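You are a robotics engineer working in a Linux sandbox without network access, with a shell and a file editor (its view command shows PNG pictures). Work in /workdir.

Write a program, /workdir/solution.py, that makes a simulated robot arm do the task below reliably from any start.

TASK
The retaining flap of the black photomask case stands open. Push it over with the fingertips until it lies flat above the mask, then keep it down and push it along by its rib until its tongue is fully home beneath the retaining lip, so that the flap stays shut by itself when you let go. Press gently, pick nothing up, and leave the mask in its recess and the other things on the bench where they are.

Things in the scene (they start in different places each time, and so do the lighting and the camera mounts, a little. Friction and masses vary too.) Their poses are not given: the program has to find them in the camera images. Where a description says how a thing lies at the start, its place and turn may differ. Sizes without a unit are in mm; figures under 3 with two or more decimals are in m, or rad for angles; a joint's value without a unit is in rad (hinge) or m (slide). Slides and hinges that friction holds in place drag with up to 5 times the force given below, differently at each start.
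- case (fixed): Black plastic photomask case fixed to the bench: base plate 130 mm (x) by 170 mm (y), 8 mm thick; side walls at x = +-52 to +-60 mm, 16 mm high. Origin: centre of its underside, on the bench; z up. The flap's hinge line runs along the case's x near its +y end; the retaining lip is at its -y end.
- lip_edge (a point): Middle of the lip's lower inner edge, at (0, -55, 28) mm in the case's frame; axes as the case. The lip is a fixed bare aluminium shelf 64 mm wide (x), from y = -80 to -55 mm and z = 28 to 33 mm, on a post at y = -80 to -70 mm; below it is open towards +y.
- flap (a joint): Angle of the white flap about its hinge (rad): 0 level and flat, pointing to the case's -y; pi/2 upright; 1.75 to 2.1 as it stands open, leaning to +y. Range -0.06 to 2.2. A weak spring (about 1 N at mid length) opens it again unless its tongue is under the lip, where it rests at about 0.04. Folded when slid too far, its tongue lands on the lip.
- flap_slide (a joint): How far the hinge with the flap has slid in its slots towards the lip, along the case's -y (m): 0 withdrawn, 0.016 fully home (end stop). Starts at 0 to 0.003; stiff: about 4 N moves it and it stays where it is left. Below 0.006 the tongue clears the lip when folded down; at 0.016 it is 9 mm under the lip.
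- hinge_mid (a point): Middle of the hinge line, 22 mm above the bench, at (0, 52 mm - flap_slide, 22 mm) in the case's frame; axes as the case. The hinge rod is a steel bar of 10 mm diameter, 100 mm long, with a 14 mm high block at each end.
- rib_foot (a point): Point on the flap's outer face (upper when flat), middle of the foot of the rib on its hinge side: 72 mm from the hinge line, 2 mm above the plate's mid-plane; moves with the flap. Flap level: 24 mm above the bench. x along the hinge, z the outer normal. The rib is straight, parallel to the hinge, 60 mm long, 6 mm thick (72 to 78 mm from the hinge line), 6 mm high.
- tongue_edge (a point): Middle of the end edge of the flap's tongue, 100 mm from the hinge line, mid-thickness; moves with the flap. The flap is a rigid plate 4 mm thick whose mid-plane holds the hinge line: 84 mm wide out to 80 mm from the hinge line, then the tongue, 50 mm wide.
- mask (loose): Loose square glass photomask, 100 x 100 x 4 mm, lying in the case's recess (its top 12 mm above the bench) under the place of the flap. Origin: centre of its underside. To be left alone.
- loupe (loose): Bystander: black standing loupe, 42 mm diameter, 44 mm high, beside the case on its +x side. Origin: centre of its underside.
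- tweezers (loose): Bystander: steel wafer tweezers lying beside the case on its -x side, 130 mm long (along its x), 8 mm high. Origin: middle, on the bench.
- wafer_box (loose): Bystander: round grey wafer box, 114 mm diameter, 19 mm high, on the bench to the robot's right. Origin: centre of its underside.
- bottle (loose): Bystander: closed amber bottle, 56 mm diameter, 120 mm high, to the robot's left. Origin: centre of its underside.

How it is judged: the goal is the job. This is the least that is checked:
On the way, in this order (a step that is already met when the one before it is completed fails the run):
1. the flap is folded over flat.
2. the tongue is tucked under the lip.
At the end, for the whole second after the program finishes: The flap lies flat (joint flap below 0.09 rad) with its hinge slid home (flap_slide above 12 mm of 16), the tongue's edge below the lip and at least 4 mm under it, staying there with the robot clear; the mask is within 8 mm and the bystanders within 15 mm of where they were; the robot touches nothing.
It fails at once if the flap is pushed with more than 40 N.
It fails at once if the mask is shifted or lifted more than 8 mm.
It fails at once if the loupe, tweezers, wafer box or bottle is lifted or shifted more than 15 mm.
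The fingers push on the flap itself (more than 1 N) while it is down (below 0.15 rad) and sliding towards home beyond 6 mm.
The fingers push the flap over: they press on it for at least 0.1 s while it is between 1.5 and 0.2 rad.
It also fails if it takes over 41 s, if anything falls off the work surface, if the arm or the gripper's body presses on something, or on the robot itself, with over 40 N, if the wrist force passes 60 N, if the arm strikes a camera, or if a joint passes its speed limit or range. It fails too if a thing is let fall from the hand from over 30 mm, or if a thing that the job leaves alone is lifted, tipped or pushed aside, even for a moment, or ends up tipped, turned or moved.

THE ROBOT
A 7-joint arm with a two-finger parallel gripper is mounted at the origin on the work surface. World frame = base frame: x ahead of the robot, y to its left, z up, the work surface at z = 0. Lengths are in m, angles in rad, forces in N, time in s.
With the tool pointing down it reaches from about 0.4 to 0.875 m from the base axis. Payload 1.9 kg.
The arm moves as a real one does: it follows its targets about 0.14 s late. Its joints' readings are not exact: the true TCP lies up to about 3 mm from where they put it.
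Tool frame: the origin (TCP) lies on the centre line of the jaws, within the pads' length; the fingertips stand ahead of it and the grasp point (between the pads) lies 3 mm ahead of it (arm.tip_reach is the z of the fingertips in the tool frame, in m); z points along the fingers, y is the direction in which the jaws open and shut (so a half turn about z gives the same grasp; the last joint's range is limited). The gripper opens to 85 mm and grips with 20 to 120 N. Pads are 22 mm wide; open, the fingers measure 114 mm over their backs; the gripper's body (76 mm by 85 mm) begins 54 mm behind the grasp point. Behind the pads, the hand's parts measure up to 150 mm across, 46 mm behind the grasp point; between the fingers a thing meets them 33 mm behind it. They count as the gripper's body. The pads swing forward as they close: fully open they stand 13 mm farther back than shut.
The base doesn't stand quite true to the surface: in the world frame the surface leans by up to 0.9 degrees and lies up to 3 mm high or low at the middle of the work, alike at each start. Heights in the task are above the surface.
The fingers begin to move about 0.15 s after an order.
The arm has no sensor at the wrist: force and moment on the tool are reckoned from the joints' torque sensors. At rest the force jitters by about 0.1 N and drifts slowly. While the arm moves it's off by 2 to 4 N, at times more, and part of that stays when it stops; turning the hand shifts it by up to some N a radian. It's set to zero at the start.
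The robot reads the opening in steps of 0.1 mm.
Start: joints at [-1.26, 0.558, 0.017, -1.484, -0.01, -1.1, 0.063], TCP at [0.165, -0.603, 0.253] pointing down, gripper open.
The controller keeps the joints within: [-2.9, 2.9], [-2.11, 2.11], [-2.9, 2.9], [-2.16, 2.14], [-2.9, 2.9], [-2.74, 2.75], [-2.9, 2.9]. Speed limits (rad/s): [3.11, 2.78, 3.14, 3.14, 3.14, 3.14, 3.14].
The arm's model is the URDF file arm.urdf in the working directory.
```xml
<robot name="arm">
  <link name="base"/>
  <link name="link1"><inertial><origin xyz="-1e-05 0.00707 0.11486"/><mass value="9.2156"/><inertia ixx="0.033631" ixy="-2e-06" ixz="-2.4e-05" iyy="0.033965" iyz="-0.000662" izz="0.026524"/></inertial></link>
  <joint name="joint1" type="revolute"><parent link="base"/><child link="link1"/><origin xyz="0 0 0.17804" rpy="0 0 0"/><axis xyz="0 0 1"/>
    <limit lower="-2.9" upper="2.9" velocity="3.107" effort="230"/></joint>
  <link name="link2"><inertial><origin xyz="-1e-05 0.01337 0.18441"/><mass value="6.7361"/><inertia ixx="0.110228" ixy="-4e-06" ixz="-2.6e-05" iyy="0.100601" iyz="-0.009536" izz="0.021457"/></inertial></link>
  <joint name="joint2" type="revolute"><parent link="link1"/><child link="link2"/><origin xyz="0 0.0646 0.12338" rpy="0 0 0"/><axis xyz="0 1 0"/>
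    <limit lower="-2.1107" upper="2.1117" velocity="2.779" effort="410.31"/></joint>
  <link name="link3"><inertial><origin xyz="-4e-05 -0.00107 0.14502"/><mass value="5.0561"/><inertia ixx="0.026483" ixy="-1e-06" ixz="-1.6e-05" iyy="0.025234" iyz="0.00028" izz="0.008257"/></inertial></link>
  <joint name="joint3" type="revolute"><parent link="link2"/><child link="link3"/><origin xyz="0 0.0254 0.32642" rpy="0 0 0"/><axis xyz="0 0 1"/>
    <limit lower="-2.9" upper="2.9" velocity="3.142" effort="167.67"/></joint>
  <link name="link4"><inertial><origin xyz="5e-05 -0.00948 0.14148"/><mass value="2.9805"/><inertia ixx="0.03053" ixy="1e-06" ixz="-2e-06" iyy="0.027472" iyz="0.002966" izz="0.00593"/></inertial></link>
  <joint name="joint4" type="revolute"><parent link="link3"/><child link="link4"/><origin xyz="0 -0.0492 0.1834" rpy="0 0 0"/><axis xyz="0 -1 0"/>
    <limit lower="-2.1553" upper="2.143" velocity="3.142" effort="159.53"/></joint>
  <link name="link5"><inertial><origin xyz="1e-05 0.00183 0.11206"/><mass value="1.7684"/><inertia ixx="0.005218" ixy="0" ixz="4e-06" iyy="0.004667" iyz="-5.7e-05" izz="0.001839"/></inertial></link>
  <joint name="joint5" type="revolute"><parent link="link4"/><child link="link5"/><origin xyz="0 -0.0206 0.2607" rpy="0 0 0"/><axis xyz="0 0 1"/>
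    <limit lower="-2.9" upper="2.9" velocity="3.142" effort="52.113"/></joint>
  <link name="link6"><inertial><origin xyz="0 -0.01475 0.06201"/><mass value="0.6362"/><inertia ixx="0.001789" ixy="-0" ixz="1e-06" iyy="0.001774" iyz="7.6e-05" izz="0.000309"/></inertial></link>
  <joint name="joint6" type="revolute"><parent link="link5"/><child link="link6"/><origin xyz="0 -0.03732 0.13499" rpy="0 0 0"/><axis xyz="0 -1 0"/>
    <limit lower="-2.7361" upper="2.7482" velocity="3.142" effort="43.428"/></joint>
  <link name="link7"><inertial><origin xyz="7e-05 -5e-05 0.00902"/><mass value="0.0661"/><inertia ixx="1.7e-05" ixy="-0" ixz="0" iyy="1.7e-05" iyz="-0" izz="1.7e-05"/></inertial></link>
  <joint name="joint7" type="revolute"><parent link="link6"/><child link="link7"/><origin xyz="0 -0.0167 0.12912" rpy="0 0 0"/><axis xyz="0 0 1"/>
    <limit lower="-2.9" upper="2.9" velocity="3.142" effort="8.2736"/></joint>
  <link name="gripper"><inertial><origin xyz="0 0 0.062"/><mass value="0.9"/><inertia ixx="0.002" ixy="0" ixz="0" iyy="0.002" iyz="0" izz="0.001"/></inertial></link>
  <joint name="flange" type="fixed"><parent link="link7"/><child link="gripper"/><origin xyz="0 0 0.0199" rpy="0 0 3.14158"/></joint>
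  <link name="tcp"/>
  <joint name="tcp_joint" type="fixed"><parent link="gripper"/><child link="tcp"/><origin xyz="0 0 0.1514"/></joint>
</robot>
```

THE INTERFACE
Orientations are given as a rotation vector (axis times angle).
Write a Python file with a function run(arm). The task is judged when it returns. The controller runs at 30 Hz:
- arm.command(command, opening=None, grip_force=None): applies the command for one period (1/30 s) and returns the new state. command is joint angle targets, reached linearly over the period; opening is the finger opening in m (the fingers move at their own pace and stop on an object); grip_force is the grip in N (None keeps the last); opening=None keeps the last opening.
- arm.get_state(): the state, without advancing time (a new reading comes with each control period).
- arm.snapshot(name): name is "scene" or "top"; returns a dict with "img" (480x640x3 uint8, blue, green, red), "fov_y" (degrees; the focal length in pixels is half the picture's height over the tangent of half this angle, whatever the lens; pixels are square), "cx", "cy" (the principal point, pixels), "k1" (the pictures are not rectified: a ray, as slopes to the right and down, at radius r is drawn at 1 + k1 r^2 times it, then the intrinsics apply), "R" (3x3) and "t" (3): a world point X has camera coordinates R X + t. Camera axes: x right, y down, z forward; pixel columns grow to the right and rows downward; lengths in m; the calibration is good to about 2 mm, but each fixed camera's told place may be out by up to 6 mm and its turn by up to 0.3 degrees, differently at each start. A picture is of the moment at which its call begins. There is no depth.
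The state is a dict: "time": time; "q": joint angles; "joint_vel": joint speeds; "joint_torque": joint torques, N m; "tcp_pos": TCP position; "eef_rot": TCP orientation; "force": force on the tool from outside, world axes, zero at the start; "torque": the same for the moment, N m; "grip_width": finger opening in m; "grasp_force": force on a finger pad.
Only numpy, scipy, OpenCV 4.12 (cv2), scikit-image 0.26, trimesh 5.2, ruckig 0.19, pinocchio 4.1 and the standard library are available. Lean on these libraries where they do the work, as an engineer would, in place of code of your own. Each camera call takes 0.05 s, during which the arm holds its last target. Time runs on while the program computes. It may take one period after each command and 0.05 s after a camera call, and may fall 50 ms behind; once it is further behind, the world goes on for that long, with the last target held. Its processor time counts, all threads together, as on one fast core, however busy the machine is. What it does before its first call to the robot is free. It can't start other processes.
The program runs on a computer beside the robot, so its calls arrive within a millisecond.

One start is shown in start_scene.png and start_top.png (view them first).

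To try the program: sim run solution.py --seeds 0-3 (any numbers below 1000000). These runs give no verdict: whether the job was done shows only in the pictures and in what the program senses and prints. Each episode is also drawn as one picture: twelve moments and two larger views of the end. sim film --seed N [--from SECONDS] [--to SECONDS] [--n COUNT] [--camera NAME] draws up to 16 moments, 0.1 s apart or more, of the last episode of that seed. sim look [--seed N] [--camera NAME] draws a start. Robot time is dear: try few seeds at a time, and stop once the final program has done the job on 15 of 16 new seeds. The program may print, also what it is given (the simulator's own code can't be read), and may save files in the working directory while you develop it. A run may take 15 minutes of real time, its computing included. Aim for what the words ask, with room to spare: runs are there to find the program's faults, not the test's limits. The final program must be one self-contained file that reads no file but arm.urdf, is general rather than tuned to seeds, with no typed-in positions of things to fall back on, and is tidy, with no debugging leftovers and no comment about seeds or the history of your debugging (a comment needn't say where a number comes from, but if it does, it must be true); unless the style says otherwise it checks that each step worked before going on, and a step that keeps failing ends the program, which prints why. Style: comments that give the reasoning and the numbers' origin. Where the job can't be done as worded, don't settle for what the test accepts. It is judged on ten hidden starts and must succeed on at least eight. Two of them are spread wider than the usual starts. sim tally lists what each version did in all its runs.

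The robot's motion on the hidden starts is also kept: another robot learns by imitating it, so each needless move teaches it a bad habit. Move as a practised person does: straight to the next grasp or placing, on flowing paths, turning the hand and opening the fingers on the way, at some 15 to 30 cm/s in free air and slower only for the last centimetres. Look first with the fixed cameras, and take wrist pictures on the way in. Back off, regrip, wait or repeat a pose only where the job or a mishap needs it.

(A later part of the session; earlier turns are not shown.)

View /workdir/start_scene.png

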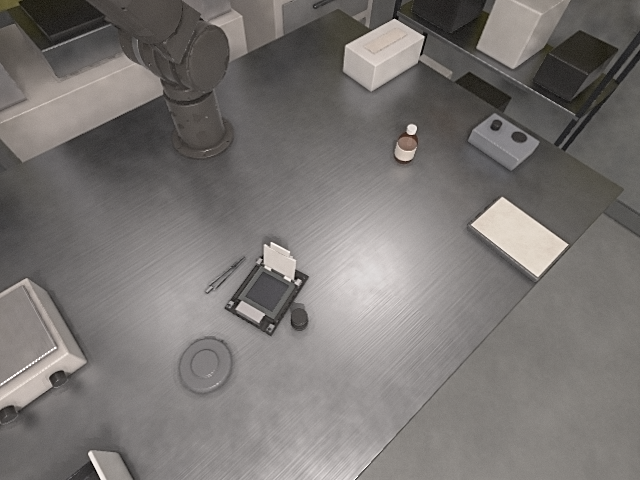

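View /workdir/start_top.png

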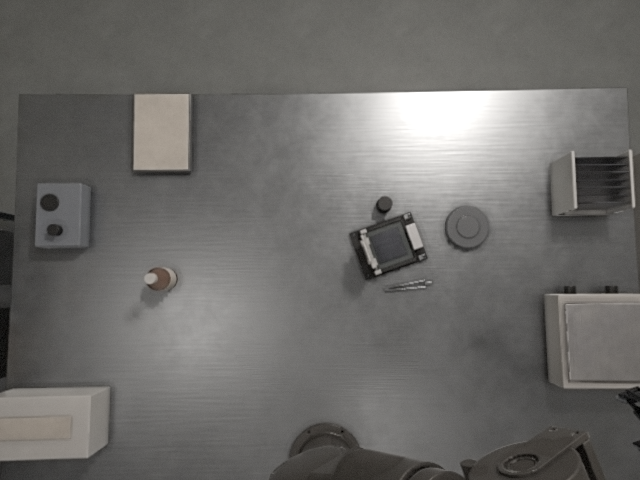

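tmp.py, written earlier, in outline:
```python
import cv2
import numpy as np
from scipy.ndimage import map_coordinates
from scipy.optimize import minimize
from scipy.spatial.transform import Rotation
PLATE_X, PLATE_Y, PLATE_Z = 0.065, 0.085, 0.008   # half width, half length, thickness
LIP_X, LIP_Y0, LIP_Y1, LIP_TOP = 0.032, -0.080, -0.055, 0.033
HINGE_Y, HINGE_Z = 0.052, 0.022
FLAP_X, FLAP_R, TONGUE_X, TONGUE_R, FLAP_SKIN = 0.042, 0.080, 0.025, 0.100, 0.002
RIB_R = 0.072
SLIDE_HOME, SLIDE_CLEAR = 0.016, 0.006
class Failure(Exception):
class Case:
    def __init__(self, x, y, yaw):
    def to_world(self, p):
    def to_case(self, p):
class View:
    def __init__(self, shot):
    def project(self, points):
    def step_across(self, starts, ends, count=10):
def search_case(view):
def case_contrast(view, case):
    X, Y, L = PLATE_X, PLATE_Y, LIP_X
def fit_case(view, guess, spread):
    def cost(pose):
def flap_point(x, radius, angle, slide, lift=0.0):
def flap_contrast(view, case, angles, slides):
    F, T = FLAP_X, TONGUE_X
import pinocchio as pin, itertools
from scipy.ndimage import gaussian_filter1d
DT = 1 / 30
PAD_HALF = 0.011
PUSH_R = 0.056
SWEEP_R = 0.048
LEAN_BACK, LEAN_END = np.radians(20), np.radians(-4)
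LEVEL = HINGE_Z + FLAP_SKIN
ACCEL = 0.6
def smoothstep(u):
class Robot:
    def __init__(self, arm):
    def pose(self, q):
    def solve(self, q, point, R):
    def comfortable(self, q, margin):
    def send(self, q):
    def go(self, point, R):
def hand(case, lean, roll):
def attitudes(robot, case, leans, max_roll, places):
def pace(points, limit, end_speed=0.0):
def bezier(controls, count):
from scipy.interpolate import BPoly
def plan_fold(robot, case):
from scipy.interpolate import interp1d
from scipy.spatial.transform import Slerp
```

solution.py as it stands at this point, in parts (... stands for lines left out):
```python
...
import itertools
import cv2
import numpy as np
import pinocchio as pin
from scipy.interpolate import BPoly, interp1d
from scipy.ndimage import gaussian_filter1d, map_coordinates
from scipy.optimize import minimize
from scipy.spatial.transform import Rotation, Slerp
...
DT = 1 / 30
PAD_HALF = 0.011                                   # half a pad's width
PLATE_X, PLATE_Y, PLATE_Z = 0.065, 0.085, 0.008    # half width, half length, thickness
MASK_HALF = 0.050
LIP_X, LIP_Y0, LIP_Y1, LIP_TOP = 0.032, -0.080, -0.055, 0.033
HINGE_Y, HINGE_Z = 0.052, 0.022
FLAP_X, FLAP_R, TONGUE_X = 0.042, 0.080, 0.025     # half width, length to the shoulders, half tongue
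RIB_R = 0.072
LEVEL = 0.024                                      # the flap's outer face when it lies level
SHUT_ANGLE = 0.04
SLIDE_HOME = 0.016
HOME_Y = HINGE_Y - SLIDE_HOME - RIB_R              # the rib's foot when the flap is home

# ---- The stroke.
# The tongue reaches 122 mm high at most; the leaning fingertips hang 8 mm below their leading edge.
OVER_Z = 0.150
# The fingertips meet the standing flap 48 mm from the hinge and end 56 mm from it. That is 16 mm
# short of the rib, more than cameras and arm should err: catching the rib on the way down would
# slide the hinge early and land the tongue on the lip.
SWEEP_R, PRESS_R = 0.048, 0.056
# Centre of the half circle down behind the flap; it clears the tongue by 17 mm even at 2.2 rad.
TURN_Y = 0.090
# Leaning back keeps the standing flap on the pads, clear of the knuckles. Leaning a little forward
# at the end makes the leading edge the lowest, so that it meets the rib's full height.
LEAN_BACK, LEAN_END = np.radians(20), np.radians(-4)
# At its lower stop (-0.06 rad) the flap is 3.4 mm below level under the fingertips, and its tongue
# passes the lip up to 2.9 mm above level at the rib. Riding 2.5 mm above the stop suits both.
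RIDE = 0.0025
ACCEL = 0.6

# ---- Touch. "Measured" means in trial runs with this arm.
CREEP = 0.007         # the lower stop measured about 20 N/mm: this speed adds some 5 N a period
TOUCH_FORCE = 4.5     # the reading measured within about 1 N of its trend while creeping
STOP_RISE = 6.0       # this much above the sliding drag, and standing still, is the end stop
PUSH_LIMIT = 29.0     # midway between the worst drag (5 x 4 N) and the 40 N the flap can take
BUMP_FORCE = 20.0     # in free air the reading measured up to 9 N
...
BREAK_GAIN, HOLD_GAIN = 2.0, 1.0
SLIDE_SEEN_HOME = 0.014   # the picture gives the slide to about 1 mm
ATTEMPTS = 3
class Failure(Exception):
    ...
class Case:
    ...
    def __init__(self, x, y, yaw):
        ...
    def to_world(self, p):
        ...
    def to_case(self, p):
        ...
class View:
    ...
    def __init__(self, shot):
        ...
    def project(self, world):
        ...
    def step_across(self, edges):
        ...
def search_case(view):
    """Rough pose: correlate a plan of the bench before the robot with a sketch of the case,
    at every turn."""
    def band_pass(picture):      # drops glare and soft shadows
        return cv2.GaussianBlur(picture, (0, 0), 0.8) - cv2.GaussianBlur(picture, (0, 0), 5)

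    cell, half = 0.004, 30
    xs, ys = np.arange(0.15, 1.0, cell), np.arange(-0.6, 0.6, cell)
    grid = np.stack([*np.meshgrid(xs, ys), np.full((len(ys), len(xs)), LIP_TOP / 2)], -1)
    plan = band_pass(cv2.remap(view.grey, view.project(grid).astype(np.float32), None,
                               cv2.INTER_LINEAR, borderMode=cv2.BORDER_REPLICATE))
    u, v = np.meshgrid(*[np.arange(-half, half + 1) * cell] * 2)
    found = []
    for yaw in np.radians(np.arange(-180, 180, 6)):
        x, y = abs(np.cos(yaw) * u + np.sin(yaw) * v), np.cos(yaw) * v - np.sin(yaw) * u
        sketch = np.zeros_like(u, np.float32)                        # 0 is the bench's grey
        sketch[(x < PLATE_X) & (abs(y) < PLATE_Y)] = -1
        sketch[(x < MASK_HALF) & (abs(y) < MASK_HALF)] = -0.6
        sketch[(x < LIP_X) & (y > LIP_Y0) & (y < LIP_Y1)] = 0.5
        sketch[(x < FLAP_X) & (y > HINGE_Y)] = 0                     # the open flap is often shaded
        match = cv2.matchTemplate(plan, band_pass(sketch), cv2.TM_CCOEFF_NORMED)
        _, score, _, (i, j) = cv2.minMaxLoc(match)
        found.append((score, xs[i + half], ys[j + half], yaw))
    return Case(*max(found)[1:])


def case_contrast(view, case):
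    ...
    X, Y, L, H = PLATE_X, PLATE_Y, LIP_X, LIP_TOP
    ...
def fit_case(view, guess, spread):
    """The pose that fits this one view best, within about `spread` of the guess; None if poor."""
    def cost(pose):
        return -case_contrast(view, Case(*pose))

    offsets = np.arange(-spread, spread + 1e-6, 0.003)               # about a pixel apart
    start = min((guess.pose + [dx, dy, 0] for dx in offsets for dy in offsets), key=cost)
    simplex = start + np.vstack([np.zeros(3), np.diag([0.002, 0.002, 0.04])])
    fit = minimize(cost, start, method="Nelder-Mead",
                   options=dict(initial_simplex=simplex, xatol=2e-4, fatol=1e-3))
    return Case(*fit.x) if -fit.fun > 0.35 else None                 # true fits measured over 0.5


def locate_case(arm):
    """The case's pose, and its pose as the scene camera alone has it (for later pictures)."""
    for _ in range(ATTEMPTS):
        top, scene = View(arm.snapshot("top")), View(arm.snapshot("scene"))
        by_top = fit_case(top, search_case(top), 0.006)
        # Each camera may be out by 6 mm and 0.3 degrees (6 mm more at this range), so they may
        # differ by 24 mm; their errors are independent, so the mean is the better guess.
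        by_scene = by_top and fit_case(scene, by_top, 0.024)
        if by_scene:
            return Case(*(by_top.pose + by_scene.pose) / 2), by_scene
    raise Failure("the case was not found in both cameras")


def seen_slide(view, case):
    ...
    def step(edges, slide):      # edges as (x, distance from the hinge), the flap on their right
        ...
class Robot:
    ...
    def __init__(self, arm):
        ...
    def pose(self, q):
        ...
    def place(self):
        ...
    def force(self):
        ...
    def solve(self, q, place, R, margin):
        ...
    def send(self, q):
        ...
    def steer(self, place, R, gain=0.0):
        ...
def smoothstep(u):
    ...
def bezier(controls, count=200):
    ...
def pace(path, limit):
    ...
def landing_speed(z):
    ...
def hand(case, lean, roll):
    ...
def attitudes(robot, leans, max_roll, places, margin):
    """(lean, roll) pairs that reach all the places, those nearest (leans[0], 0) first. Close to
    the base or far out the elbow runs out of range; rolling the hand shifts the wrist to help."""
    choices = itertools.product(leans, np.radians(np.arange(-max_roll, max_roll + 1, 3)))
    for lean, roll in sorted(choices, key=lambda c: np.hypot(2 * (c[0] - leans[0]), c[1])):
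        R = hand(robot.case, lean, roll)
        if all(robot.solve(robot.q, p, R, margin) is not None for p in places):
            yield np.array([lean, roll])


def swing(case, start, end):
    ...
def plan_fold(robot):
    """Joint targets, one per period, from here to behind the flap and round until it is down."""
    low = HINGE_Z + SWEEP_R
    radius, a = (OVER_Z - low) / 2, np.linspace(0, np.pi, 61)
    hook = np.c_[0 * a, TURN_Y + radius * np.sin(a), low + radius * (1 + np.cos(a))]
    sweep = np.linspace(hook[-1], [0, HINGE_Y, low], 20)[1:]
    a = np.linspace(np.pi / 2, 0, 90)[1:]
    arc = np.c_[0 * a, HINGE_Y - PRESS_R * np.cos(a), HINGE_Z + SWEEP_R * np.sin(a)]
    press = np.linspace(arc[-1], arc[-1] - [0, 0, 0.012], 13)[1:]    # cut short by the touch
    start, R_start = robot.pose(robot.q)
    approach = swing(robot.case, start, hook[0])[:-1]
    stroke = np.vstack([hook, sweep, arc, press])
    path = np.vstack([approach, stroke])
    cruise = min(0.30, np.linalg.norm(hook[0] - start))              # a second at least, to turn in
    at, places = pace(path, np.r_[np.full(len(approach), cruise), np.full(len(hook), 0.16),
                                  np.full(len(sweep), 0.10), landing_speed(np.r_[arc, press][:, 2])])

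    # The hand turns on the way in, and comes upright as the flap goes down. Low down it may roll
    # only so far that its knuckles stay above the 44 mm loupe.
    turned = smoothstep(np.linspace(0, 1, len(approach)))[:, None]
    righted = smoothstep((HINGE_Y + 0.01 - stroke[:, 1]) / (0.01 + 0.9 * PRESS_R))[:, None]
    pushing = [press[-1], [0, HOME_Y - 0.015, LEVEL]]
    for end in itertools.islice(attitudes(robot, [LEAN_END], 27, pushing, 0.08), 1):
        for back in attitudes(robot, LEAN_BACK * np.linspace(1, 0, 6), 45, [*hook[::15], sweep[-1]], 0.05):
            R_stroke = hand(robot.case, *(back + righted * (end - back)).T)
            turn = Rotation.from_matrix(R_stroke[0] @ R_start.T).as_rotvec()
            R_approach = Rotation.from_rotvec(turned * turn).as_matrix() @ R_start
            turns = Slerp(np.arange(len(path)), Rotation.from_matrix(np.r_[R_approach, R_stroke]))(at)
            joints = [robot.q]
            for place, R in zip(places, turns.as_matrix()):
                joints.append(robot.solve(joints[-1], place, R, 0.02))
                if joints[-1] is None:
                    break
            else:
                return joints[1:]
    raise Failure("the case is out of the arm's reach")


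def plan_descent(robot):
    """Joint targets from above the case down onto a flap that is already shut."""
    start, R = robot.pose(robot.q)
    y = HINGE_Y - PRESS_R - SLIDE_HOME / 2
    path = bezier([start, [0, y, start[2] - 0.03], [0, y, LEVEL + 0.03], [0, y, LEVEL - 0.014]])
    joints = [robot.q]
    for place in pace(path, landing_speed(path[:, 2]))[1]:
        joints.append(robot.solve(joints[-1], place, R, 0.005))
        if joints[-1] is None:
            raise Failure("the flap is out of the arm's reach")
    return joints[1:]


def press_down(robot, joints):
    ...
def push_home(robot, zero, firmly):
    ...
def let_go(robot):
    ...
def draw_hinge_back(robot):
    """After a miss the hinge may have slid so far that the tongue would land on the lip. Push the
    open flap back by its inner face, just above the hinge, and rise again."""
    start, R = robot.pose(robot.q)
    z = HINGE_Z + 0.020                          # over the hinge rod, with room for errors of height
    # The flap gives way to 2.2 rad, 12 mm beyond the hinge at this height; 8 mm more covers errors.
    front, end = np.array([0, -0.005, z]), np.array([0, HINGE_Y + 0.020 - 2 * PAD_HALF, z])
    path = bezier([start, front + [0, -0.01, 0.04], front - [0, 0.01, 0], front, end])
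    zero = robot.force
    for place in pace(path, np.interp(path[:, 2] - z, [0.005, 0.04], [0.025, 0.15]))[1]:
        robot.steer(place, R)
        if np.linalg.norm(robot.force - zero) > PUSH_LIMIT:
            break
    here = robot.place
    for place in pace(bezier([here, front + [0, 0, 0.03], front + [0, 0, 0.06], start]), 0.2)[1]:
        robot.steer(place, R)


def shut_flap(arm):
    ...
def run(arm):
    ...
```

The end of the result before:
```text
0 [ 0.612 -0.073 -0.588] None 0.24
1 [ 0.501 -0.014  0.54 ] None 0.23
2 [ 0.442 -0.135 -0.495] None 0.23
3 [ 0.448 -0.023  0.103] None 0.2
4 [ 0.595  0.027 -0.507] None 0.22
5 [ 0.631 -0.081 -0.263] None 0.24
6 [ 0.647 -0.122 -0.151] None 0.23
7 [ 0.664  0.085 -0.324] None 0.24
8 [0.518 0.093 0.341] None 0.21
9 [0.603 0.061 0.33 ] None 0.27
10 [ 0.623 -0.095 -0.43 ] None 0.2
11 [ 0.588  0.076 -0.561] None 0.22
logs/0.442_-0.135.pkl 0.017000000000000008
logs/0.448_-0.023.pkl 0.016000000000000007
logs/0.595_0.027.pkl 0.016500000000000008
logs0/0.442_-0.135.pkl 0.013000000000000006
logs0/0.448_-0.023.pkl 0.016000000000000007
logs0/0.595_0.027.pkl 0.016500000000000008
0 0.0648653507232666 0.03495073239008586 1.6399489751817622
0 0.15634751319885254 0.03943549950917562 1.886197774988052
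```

```bash
cd /workdir; sed 's/    return Case(\*max(found)\[1:\])/    b=max(found);o=max(f for f in found if abs((f[3]-b[3]+np.pi)%(2*np.pi)-np.pi)>.5);print("  best",np.round(b,2),"rival",np.round(o,2));return Case(*b[1:])/' solution.py > tmp.py; python3 - <<'E'
import os;os.chdir('/workdir')
import sys;sys.path.insert(0,'.')
from tmp import *
import pickle
for n in('top','scene'):
  print(n)
  for s in range(12):
    d=pickle.load(open(f'd/{s}.pkl','rb'))[0];search_case(View(d[n]))
E
cat solution.py > f1.py; cat >> f1.py <<'E'
_ph=push_home
def push_home(robot,zero,firmly):
    global RIDE
    RIDE=0.0025 if firmly else 0.009
    _ph(robot,zero,firmly)
E
cat dev_tail.py >> f1.py
cat solution.py > f2.py; cat >> f2.py <<'E'
_ph=push_home
def push_home(robot,zero,firmly):
    st=robot.steer
    class X(Exception):pass
    def s(*a):
        st(*a)
        if not firmly and robot.place[1]<-0.031: raise X
    robot.steer=s
    try:_ph(robot,zero,firmly)
    except X: pass
    robot.steer=st
E
cat dev_tail.py >> f2.py; sim run f1.py --seeds 4; cp logs/0.595* f1.pkl; sim run f2.py --seeds 4
```

```text
top
  best [ 0.7   0.62 -0.08 -0.63] rival [ 0.5   0.61 -0.08  2.51]
  best [ 0.73  0.5  -0.01  0.52] rival [ 0.52  0.5  -0.02 -2.62]
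  best [ 0.67  0.45 -0.14 -0.52] rival [ 0.5   0.44 -0.14  2.62]
  best [ 0.69  0.45 -0.03  0.1 ] rival [ 0.5   0.45 -0.03 -3.04]
  best [ 0.7   0.6   0.02 -0.52] rival [0.51 0.59 0.02 2.62]
  best [ 0.64  0.63 -0.08 -0.21] rival [ 0.49  0.63 -0.08  2.83]
  best [ 0.61  0.65 -0.12 -0.1 ] rival [ 0.51  0.65 -0.12  3.04]
  best [ 0.66  0.66  0.08 -0.31] rival [0.51 0.66 0.08 2.83]
  best [0.71 0.51 0.09 0.31] rival [ 0.54  0.51  0.09 -2.83]
  best [0.72 0.61 0.06 0.31] rival [ 0.58  0.61  0.06 -2.83]
  best [ 0.71  0.62 -0.1  -0.42] rival [ 0.49  0.62 -0.1   2.72]
  best [ 0.67  0.59  0.08 -0.52] rival [0.51 0.59 0.08 2.62]
scene
  best [ 0.58  0.61 -0.08 -0.63] rival [ 0.47  0.61 -0.08  2.51]
  best [ 0.49  0.51 -0.02  0.52] rival [ 0.44  0.82  0.28 -1.57]
  best [ 0.51  0.44 -0.14 -0.52] rival [ 0.46  0.82  0.4  -1.57]
  best [ 0.48  0.45 -0.02  0.  ] rival [ 0.47  0.81  0.39 -1.57]
  best [ 0.45  0.6   0.02 -0.52] rival [0.41 0.6  0.02 2.72]
  best [ 0.6   0.63 -0.08 -0.31] rival [ 0.48  0.63 -0.09  2.93]
  best [ 0.62  0.65 -0.12 -0.21] rival [ 0.5   0.65 -0.12  3.04]
  best [ 0.53  0.67  0.09 -0.42] rival [0.42 0.67 0.08 2.83]
  best [0.52 0.53 0.09 0.31] rival [ 0.42  0.53  0.09 -2.83]
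  best [0.54 0.6  0.07 0.31] rival [ 0.47  0.82  0.4  -1.57]
  best [ 0.55  0.63 -0.1  -0.42] rival [ 0.46  0.63 -0.1   2.72]
  best [ 0.5   0.59  0.07 -0.63] rival [0.46 0.59 0.07 2.62]
seed 4: stopped at 10.25 s: the force at the wrist passed 60 N (10.25 s, 0.1 s of it while the program computed)
  peaks (forces smoothed over 0.04 s; joint_speed as a share of its limit): {'wrist_N': 64.66, 'joint_speed': 0.28}
  printed:
    The flap did not stay shut.
seed 4 drawn, picture: /workdir/pics/film_20_4.png
1 run
seed 4: ran (17.23 s, 0.1 s of it while the program computed)
  peaks (forces smoothed over 0.04 s; joint_speed as a share of its limit): {'wrist_N': 28.42, 'joint_speed': 0.28}
  printed:
    The flap stays shut; its slide is seen at 13.0 mm (16 is home).
    The flap stays shut; its slide is seen at 16.5 mm (16 is home).
    logs/0.595_0.027.pkl [ 0.595  0.027 -0.507] touch z 21.2 peak fz 8.8; ride 1.0..3.1; end y -31.3 peak fy 16.4; release min fy -3.6
seed 4 drawn, picture: /workdir/pics/film_21_4.png
1 run
```

```bash
cd /workdir; cp pics/film_20_4.png o.png; python3 -c "
import cv2;im=cv2.imread('o.png');print(im.shape)"
```

View /workdir/o.png

```text
(1125, 1200, 3)
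```

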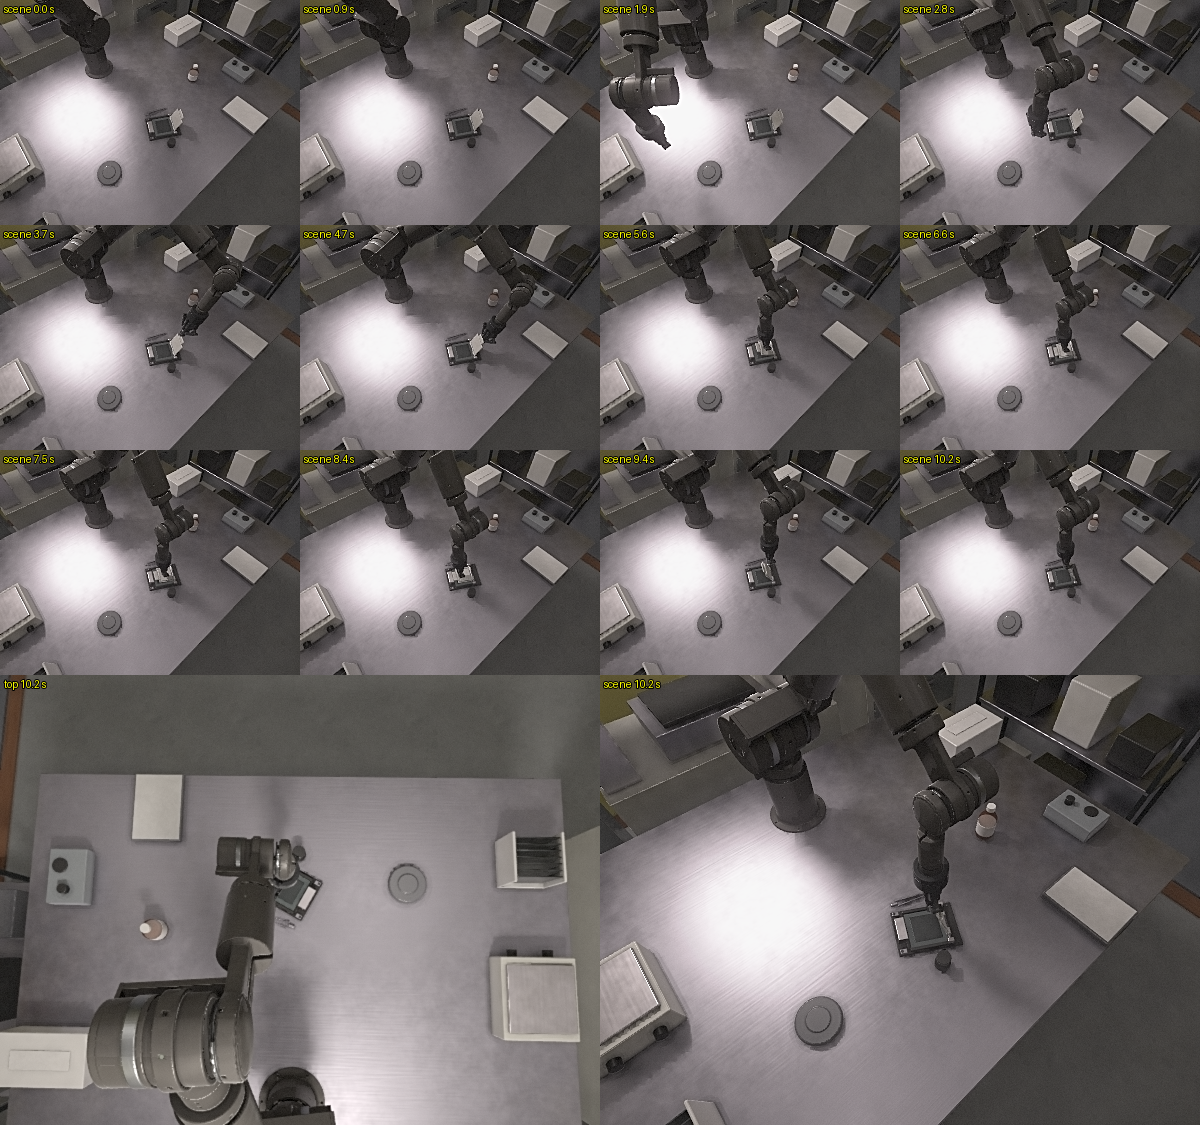

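```bash
cd /workdir; python3 - <<'E'
s=open('solution.py').read()
def rep(a,b):
    global s
    assert s.count(a)==1,a
    s=s.replace(a,b)
rep('''    start, R = robot.pose(robot.q)
    z = HINGE_Z + 0.020 ''','''    for _ in range(round(2 / DT)):               # the flap rises slowly: let it pass under the hand
        robot.send(robot.q)
    start, R = robot.pose(robot.q)
    z = HINGE_Z + 0.020 ''')
rep('''    front, end = np.array([0, -0.005, z]), np.array([0, HINGE_Y + 0.020 - 2 * PAD_HALF, z])
    path = bezier([start, front + [0, -0.01, 0.04], front - [0, 0.01, 0], front, end])
''','''    end = np.array([0, HINGE_Y + 0.020 - 2 * PAD_HALF, z])
    front = np.array([0, LIP_Y1 + 0.015, z])     # come down well ahead of the tongue's edge
    path = bezier([start, [0, front[1], start[2]], front, front, front, end])
''')
rep("[0.005, 0.04], [0.025, 0.15]","[0.001, 0.03], [0.025, 0.15]")
rep("bezier([here, front + [0, 0, 0.03], front + [0, 0, 0.06], start])","bezier([here, front + [0, 0, 0.03], start])")
rep('''    """The pose that fits this one view best, within about `spread` of the guess; None if poor."""''',
    '''    """The contrast and pose of the best fit in this one view, within about `spread` of the guess."""''')
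rep('''    return Case(*fit.x) if -fit.fun > 0.35 else None                 # true fits measured over 0.5''','''    return -fit.fun, Case(*fit.x)''')
rep('''        by_top = fit_case(top, search_case(top), 0.006)
''','''        # The plate looks the same after a half turn; the lip's outline tells the two ways apart.
        x, y, yaw = search_case(top).pose
        top_contrast, by_top = max((fit_case(top, Case(x, y, yaw + turn), 0.006) for turn in (0, np.pi)),
                                   key=lambda fit: fit[0])
''')
rep('''        by_scene = by_top and fit_case(scene, by_top, 0.024)
        if by_scene:
''','''        scene_contrast, by_scene = fit_case(scene, by_top, 0.024)
        if min(top_contrast, scene_contrast) > 0.35:                 # true fits measured over 0.5
''')
open('solution.py','w').write(s)
E
python3 - <<'E'
import os,sys;os.chdir('/workdir');sys.path.insert(0,'.')
from solution import *
import pickle
for s in range(12):
    v=View(pickle.load(open(f'd/{s}.pkl','rb'))[0]['top']);x,y,w=search_case(v).pose
    print([round(fit_case(v,Case(x,y,w+t),.006)[0],2) for t in(0,np.pi)],end=' ')
E
cat solution.py > f1.py; cat >> f1.py <<'E'
_ph=push_home
def push_home(robot,zero,firmly):
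    global RIDE
    RIDE=0.0025 if firmly else 0.009
    _ph(robot,zero,firmly)
E
cat dev_tail.py >> f1.py; sim run f1.py --seeds 4;  python3 - <<'E'
import pickle,numpy as np,glob
np.set_printoptions(suppress=True,linewidth=160,precision=1)
L=pickle.load(open(glob.glob('/workdir/logs/0.595*')[0],'rb'))[0]
for r in L[L[:,0]>11][::6]: print('%.2f %d'%tuple(r[:2]),r[2:5],r[5:8],r[8:11])
E
```

```text
[np.float64(0.65), np.float64(0.35)] [np.float64(0.61), np.float64(0.33)] [np.float64(0.61), np.float64(0.39)] [np.float64(0.65), np.float64(0.33)] [np.float64(0.66), np.float64(0.38)] [np.float64(0.61), np.float64(0.36)] [np.float64(0.54), np.float64(0.38)] [np.float64(0.71), np.float64(0.41)] [np.float64(0.68), np.float64(0.38)] [np.float64(0.64), np.float64(0.39)] [np.float64(0.57), np.float64(0.3)] [np.float64(0.68), np.float64(0.4)] seed 4: ran (21.65 s, 0.1 s of it while the program computed)
  peaks (forces smoothed over 0.04 s; joint_speed as a share of its limit): {'wrist_N': 30.27, 'joint_speed': 0.28}
  printed:
    The flap did not stay shut.
    Stopped: the hand met something before the flap was down.
    logs/0.595_0.027.pkl [ 0.595  0.027 -0.507] touch z 21.2 peak fz 8.2; ride 5.4..10.5; end y -26.0 peak fy 33.4; release min fy -2.2
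seed 4 drawn, picture: /workdir/pics/film_22_4.png
1 run
11.02 2 [  1.1  14.  150. ] [  1.1  14.  150.3] [ 0.1  3.  -0.9]
11.22 2 [  1.1  14.  150. ] [  1.1  14.  150.3] [ 0.   3.  -0.8]
11.42 2 [  1.1  14.  150. ] [  1.1  14.  150.3] [-0.2  3.1 -0.8]
11.62 2 [  1.1  14.  150. ] [  1.1  14.  150.3] [-0.1  3.1 -0.9]
11.82 2 [  1.    7.9 149.4] [  1.2  14.  150.4] [ 0.2  3.1 -1.1]
12.02 2 [  0.5 -12.9 136.2] [  2.8   6.2 149.8] [1.  5.5 0.8]
12.22 2 [  0.3 -27.2 110. ] [  3.  -17.4 132.9] [-0.7  5.   1.9]
12.42 2 [  0.1 -34.5  81. ] [  3.2 -32.2 104.1] [-0.3  4.4 -0.2]
12.62 2 [  0.  -34.6  56.8] [  3.8 -39.8  75.3] [-0.3  3.7  2.6]
12.82 2 [  0.  -28.2  47.1] [  1.2 -35.4  53. ] [0.2 3.5 0.4]
13.02 2 [  0.  -21.6  44.3] [ -1.7 -31.5  44.6] [-0.2  3.1  1.1]
13.22 2 [ -0.  -16.   43.3] [ -1.6 -22.   43.3] [-0.4  3.2  1.8]
13.42 2 [ -0.  -11.   42.8] [  0.  -14.4  42.9] [-1.4  3.1  0.4]
13.62 2 [-0.  -6.  42.5] [ 0.3 -8.8 42.6] [-0.3  2.7  0.6]
13.82 2 [-0.  -1.  42.3] [-0.1 -3.8 42.3] [ 1.3  2.5 -0.5]
14.02 2 [-0.   4.  42.2] [-0.4  1.4 42.1] [1.  2.7 1.6]
14.22 2 [-0.   9.  42.1] [-0.6  6.6 42. ] [-0.2  3.6 -0.5]
14.42 2 [-0. 14. 42.] [-0.3 11.3 42. ] [-0.2  3.5 -0.8]
14.62 2 [-0. 19. 42.] [-0.2 16.1 42. ] [0.1 2.9 1.3]
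14.82 2 [-0. 24. 42.] [-0.2 21.1 42. ] [0.6 2.  1. ]
15.02 2 [-0. 29. 42.] [-0.2 26.  41.9] [ 0.9 -0.3 -0.6]
15.22 2 [-0. 34. 42.] [-0.2 31.  41.9] [ 0.3  1.2 -0.6]
15.42 2 [-0. 39. 42.] [-0.2 36.1 41.9] [-1.   1.5  1.7]
15.62 2 [-0. 44. 42.] [-0.2 38.7 41.8] [  0.5 -10.    5.6]
15.82 2 [-0.  48.3 42. ] [-0.2 43.3 41.8] [ -0.9 -10.9   6.2]
16.02 2 [-0. 50. 42.] [-0.3 46.2 41.7] [  0.9 -15.3   6.1]
16.22 2 [-0.3 40.5 43.9] [-0.2 46.2 41.7] [  0.2 -16.    7.1]
16.42 2 [-0.1 16.1 56.6] [-0.3 39.6 44.4] [-0.9  4.3  0.9]
16.62 2 [ 0.3 -6.  88.3] [ 0.3 10.9 65.2] [-0.3  4.1 -1.7]
16.82 2 [  0.8   0.3 126.2] [ -1.7  -6.8 101.7] [-1.3  2.1 -1.7]
17.02 2 [  1.   11.9 146.9] [ -1.7  -0.1 133.7] [ 0.6  3.7 -0.6]
17.22 0 [  1.1  14.1 150. ] [  0.2  10.8 147.8] [ 1.6  1.1 -0.2]
17.42 0 [  1.1  21.9 150. ] [  0.7  14.5 150.7] [ 0.6  1.7 -1.2]
17.62 0 [  0.9  37.  150. ] [  2.   25.8 154.4] [-0.7  3.   0.6]
17.82 0 [  0.8  52.2 150. ] [  0.7  42.  152.8] [0.3 3.5 1.5]
18.02 0 [  0.5  67.4 150. ] [ -0.1  58.1 151.8] [1.2 1.7 0.2]
18.22 0 [  0.2  82.7 150. ] [ -0.3  73.3 151.4] [-0.4  1.3 -0.7]
18.42 0 [ -0.  101.8 148.2] [  1.7  86.  152.5] [0.  1.8 0.6]
18.62 0 [ -0.  125.2 129.1] [  1.7 110.1 145.8] [-0.8  2.3  0.7]
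18.82 0 [ -0.  128.2  98.1] [ -1.  126.8 118. ] [-0.8  5.8  1.3]
19.02 0 [ -0.  108.1  74.3] [  0.6 128.9  89.3] [1.2 4.6 0.6]
19.22 0 [-0.  82.9 70. ] [ -3.5 108.3  67.8] [-0.2  5.2 -0.3]
19.42 2 [ -4.7 110.7  67.2] [-2.2 95.7 67.4] [-0.7  2.3  0.3]
19.62 2 [ -3.2 113.3  88.6] [ -4.  106.6  71.1] [-0.7  5.2 -2.6]
19.82 2 [ -3.2 129.3 119.4] [ -2.1 116.3  95.1] [-0.9  3.1 -0.9]
20.02 2 [ -3.2 138.1 144.8] [ -2.8 132.4 127.6] [ 1.4  3.4 -2.7]
20.22 2 [ -3.2 139.5 150. ] [ -3.4 139.  146.4] [-0.1  4.   0.8]
```

```bash
cd /workdir; python3 - <<'E'
import pickle,numpy as np,glob
np.set_printoptions(suppress=True,linewidth=160,precision=1)
L=pickle.load(open(glob.glob('/workdir/logs/0.595*')[0],'rb'))[0]
for r in L[(L[:,0]>19.1)&(L[:,0]<19.6)]: print('%.2f %d'%tuple(r[:2]),r[2:5],r[5:8],r[8:11])
for f in glob.glob('logs/*'):
  L=pickle.load(open(f,'rb'))[0];print(f)
  for r in L[(L[:,0]<7)&(L[:,7]<80)&(L[:,6]>40)&(L[:,6]<115)]: print('%.2f %d'%tuple(r[:2]),r[2:5],r[5:8],r[8:11])
E
sim film --seed 4 --from 19.0 --to 19.8 --n 8 --camera scene
```

```text
19.12 0 [-0.  94.1 70.2] [ -2.6 121.9  77. ] [-1.2  4.7  0.5]
19.15 0 [-0.  90.1 70. ] [ -3.1 117.9  73.4] [0.  7.1 1.2]
19.18 0 [-0.  86.4 70. ] [ -3.4 113.2  70.2] [-1.   6.2 -0.2]
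19.22 0 [-0.  82.9 70. ] [ -3.5 108.3  67.8] [-0.2  5.2 -0.3]
19.25 0 [-0.  79.5 70. ] [ -3.4 103.6  66.4] [-1.1  5.   0.2]
19.28 0 [-0.  76.1 70. ] [-3.2 99.5 65.7] [-4.2 17.  15.8]
19.32 2 [-3.2 99.7 66. ] [-2.7 96.9 66. ] [-4.5 19.1 17.8]
19.35 2 [ -4.2 105.3  65.9] [-2.5 94.9 66.9] [-5.1 11.  11.8]
19.38 2 [ -4.5 109.7  65.6] [-2.3 94.8 67.4] [-0.7  3.7  3.5]
19.42 2 [ -4.7 110.7  67.2] [-2.2 95.7 67.4] [-0.7  2.3  0.3]
19.45 2 [ -4.7 110.7  70.6] [-2.  97.9 67.7] [-1.2  3.1  1.1]
19.48 2 [ -4.8 109.6  74.2] [ -1.7 101.   67.7] [-0.4  4.3  1.8]
19.52 2 [ -4.7 108.6  78.4] [ -2.  104.   67.7] [0.3 5.6 0.3]
19.55 2 [ -4.2 109.   82.5] [ -2.6 105.9  68.2] [-0.2  5.5 -0.6]
19.58 2 [ -3.6 110.8  85.8] [ -3.3 106.7  69.4] [-1.   5.9 -0.4]
logs/0.442_-0.135.pkl
3.64 0 [-0.  85.6 70. ] [  0.7 112.1  71.6] [-0.1 -0.3  1.5]
3.67 0 [-0.  82.2 70. ] [  0.1 108.   69.8] [ 1.   0.  -0.3]
3.71 0 [-0.  78.8 70. ] [ -0.5 103.2  68.5] [ 0.  -0.5  0. ]
3.74 0 [-0.  75.5 70. ] [-1.  97.9 67.5] [-1.4 -0.1  1.5]
3.77 0 [-0.  72.1 70. ] [-1.4 92.6 66.8] [ 0.6 -0.2  1.4]
3.81 0 [-0.  68.8 70. ] [-1.6 87.7 66.5] [-1.2 -0.2  1.7]
3.84 0 [-0.  65.5 70. ] [-1.8 83.1 66.5] [-0.8  0.5  1.1]
3.88 0 [-0.  62.1 70. ] [-1.6 79.  66.8] [0.8 0.1 0.6]
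3.91 0 [-0.  58.8 70. ] [-1.2 74.9 67.3] [-0.6  1.2  1.4]
3.94 0 [-0.  55.6 70. ] [-0.9 71.1 67.8] [-0.3  0.9  0.4]
3.98 0 [-0.  52.3 70. ] [-0.6 67.6 68.2] [ 0.2  1.3 -0.2]
4.01 0 [-0.  49.2 69.9] [-0.4 64.1 68.3] [0.7 1.3 0.3]
4.04 0 [-0.  46.2 69.7] [ 0.2 59.9 68.6] [1.8 2.  0.4]
4.08 0 [-0.  43.2 69.4] [ 1.2 54.7 69.4] [0.8 2.6 1.8]
4.11 0 [-0.  40.2 68.9] [ 2.2 49.6 70. ] [ 0.8 -0.2  1.9]
4.14 0 [-0.  37.3 68.3] [ 2.3 45.5 70. ] [ 0.1 -0.5  1.7]
4.17 0 [-0.  34.4 67.6] [ 2.3 42.2 69.8] [-0.6 -0.1  2.2]
logs/0.448_-0.023.pkl
4.08 0 [-0.  84.7 70. ] [  2.  111.4  70.6] [-2.   0.4 -0.4]
4.11 0 [-0.  81.2 70. ] [  1.8 105.9  69.6] [-0.1 -0.8 -1.3]
4.14 0 [-0.  77.9 70. ] [  1.6 100.4  69.2] [-0.1 -0.  -3.7]
4.17 0 [-0.  74.5 70. ] [ 1.3 95.1 69. ] [ 1.2  1.  -1.6]
4.21 0 [-0.  71.2 70. ] [ 1.1 90.1 68.9] [-0.3  1.1 -1. ]
4.24 0 [-0.  67.9 70. ] [ 0.8 85.4 68.8] [-0.3 -0.1 -2.2]
4.28 0 [-0.  64.5 70. ] [ 0.6 81.1 68.6] [ 0.1 -0.2 -3.6]
4.31 0 [-0.  61.2 70. ] [ 0.4 77.  68.5] [-1.4  0.1 -2.8]
4.34 0 [-0.  57.9 70. ] [ 0.2 73.  68.3] [-2.4 -1.2 -2. ]
4.38 0 [-0.  54.6 70. ] [ 0.  69.3 68.2] [-1.5  0.3 -0.3]
4.41 0 [-0.  51.5 70. ] [-0.1 65.8 68. ] [-1.4  0.7 -1.8]
4.44 0 [-0.  48.3 69.9] [-0.2 62.  68. ] [-0.8  2.7 -1. ]
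4.47 0 [-0.  45.3 69.7] [ 0.  57.  68.5] [-1.1  2.  -0.9]
4.51 0 [-0.  42.3 69.3] [ 0.3 51.8 69. ] [-1.9  1.5 -2.9]
4.54 0 [-0.  39.4 68.8] [ 0.4 47.5 69.1] [-1.2  0.2 -3.6]
4.58 0 [-0.  36.4 68.1] [ 0.3 44.2 68.9] [-0.7  1.7 -3. ]
4.61 0 [-0.  33.5 67.3] [ 0.1 41.3 68.5] [ 0.5  3.  -2.1]
logs/0.595_0.027.pkl
4.50 0 [-0.  86.2 70. ] [ -4.4 112.9  69.7] [0.9 6.4 0.1]
4.53 0 [-0.  82.7 70. ] [ -4.7 108.1  67.4] [-0.8  5.4 -0.9]
4.57 0 [-0.  79.3 70. ] [ -4.7 103.5  65.9] [-1.7  5.   1.3]
4.60 0 [-0. 76. 70.] [-4.6 99.2 65.2] [-1.   5.6 -0. ]
4.63 0 [-0.  72.6 70. ] [-4.4 95.3 65. ] [ 0.7  5.5 -0.7]
4.67 0 [-0.  69.3 70. ] [-4.2 91.5 65.1] [-0.9  6.1  0. ]
4.70 0 [-0. 66. 70.] [-3.8 87.4 65.6] [-1.9  4.8  0.4]
4.73 0 [-0.  62.6 70. ] [-3.3 83.1 66.2] [0.1 6.3 2.1]
4.77 0 [-0.  59.3 70. ] [-2.8 78.8 67. ] [-0.1  4.5  0.3]
4.80 0 [-0. 56. 70.] [-2.2 74.6 67.7] [0.3 4.7 0.8]
4.83 0 [-0.  52.8 70. ] [-1.7 70.5 68.2] [-1.   6.9  2. ]
4.87 0 [ 0.  49.7 70. ] [-1.3 66.7 68.3] [-0.1  7.1  0.7]
4.90 0 [-0.  46.6 69.8] [-1.1 63.2 68.1] [1.1 8.2 0.1]
4.93 0 [-0.  43.6 69.5] [-1.1 59.9 67.6] [-2.2  7.3  1.7]
4.97 0 [-0.  40.6 69. ] [-0.9 56.5 67.2] [-1.2  6.4  0.1]
5.00 0 [-0.  37.7 68.4] [-0.5 52.6 67. ] [-2.   9.3 -0.7]
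5.03 0 [-0.  34.8 67.7] [ 0.2 48.4 67.2] [-1.9  7.8 -0.3]
5.07 0 [-0.  31.9 66.8] [ 1.  44.3 67.4] [-1.2  6.1 -0.4]
5.10 0 [-0.  29.1 65.8] [ 1.5 40.7 67.5] [-1.   7.4 -0.9]
picture: /workdir/pics/part_0_4.png
```

```bash
cd /workdir; python3 - <<'E'
s=open('solution.py').read()
def rep(a,b):
    global s
    assert s.count(a)==1,a
    s=s.replace(a,b)
rep("np.radians(20), np.radians(-4)","np.radians(30), np.radians(-4)")
rep("""# Leaning back keeps the standing flap on the pads, clear of the knuckles. Leaning a little forward
# at the end makes the leading edge the lowest, so that it meets the rib's full height.""",
"""# Leaning back as far as the open flap does (2.1 rad is 30 degrees past upright) keeps the tongue's
# edge off the fingers, where it could catch above the pads. Leaning a little forward at the end
# makes the leading edge the lowest, so that it meets the rib's full height.""")
rep("hang 8 mm below","hang 11 mm below")
rep("OVER_Z = 0.150","OVER_Z = 0.154")
rep("flap 48 mm from","flap 50 mm from");rep("0.048, 0.056","0.050, 0.056")
rep("np.hypot(2 * (c[0]","np.hypot(3 * (c[0]")
rep("np.linspace(1, 0, 6)","np.linspace(1, 0, 7)")
open('solution.py','w').write(s)
E
cat > tr2.py <<'E'
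from solution import *
import time
class A:
    tip_reach=.022
    def get_state(s): return dict(q=[-1.26, 0.558, 0.017, -1.484, -0.01, -1.1, 0.063])
r=Robot(A());rng=np.random.default_rng(0)
for lo,hi in(((.43,-.15,-.62),(.68,.11,.62)),((.39,-.2,-.85),(.72,.16,.85))):
  T=[];V=[];O=[]
  for i in range(400):
    p=rng.uniform(lo,hi);r.case=Case(*p);t=time.time()
    try:
        P=np.array(plan_fold(r));V.append(abs(np.diff(P,axis=0)).max()*30)
        ps=[r.pose(q) for q in P];k=np.argmax([x[0][1] for x in ps])
        f=lambda R:np.degrees(Rotation.from_matrix(r.case.R.T@R@np.array([[0,-1,0],[-1,0,0],[0,0,-1.0]])).as_euler('XYZ')[:2])
        O.append([*f(ps[k][1]),f(ps[-1][1])[1]])
    except Failure as e: print(p.round(3),e)
    T.append(time.time()-t)
  O=np.array(O).round();print(max(T),max(V))
  for j in range(3):print(dict(zip(*[x.tolist() for x in np.unique(abs(O[:,j]),return_counts=True)])))
E
python3 tr2.py
cat solution.py > f1.py; cat >> f1.py <<'E'
_ph=push_home
def push_home(robot,zero,firmly):
    global RIDE
    RIDE=0.0025 if firmly else 0.009
    _ph(robot,zero,firmly)
E
cat >> dev_tail.py <<'E'
    m=(A[:,1]==0)&(A[:,7]<90)&(A[:,7]>35);print('fold: largest force step',np.abs(A[m,8:11]-np.median(A[m,8:11],0)).max(0).round(1))
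E
cat dev_tail.py >> f1.py; sim run f1.py --seeds 4
```

```text
0.11228704452514648 2.334701183669488
{30.0: 400}
{0.0: 346, 3.0: 9, 6.0: 11, 9.0: 14, 12.0: 3, 15.0: 5, 18.0: 5, 21.0: 2, 27.0: 4, 30.0: 1}
{0.0: 348, 3.0: 26, 6.0: 16, 9.0: 9, 12.0: 1}
[ 0.398 -0.187  0.811] the case is out of the arm's reach
0.2041797637939453 2.5683087675210814
{0.0: 1, 10.0: 1, 25.0: 17, 30.0: 380}
{0.0: 285, 3.0: 10, 6.0: 12, 9.0: 15, 12.0: 10, 15.0: 11, 18.0: 12, 21.0: 11, 24.0: 6, 27.0: 4, 30.0: 2, 33.0: 4, 36.0: 4, 39.0: 7, 42.0: 5, 45.0: 1}
{0.0: 303, 3.0: 21, 6.0: 19, 9.0: 14, 12.0: 14, 15.0: 15, 18.0: 9, 21.0: 3, 27.0: 1}
seed 4: ran (26.8 s, 0.1 s of it while the program computed)
  peaks (forces smoothed over 0.04 s; joint_speed as a share of its limit): {'wrist_N': 31.9, 'joint_speed': 0.4}
  printed:
    The flap did not stay shut.
    The flap stays shut; its slide is seen at 16.5 mm (16 is home).
    logs/0.595_0.027.pkl [ 0.595  0.027 -0.507] touch z 21.2 peak fz 8.5; ride 5.4..10.5; end y -26.0 peak fy 33.3; release min fy -1.2
    fold: largest force step [3.3 3.4 2.9]
seed 4 drawn, picture: /workdir/pics/film_23_4.png
1 run
```

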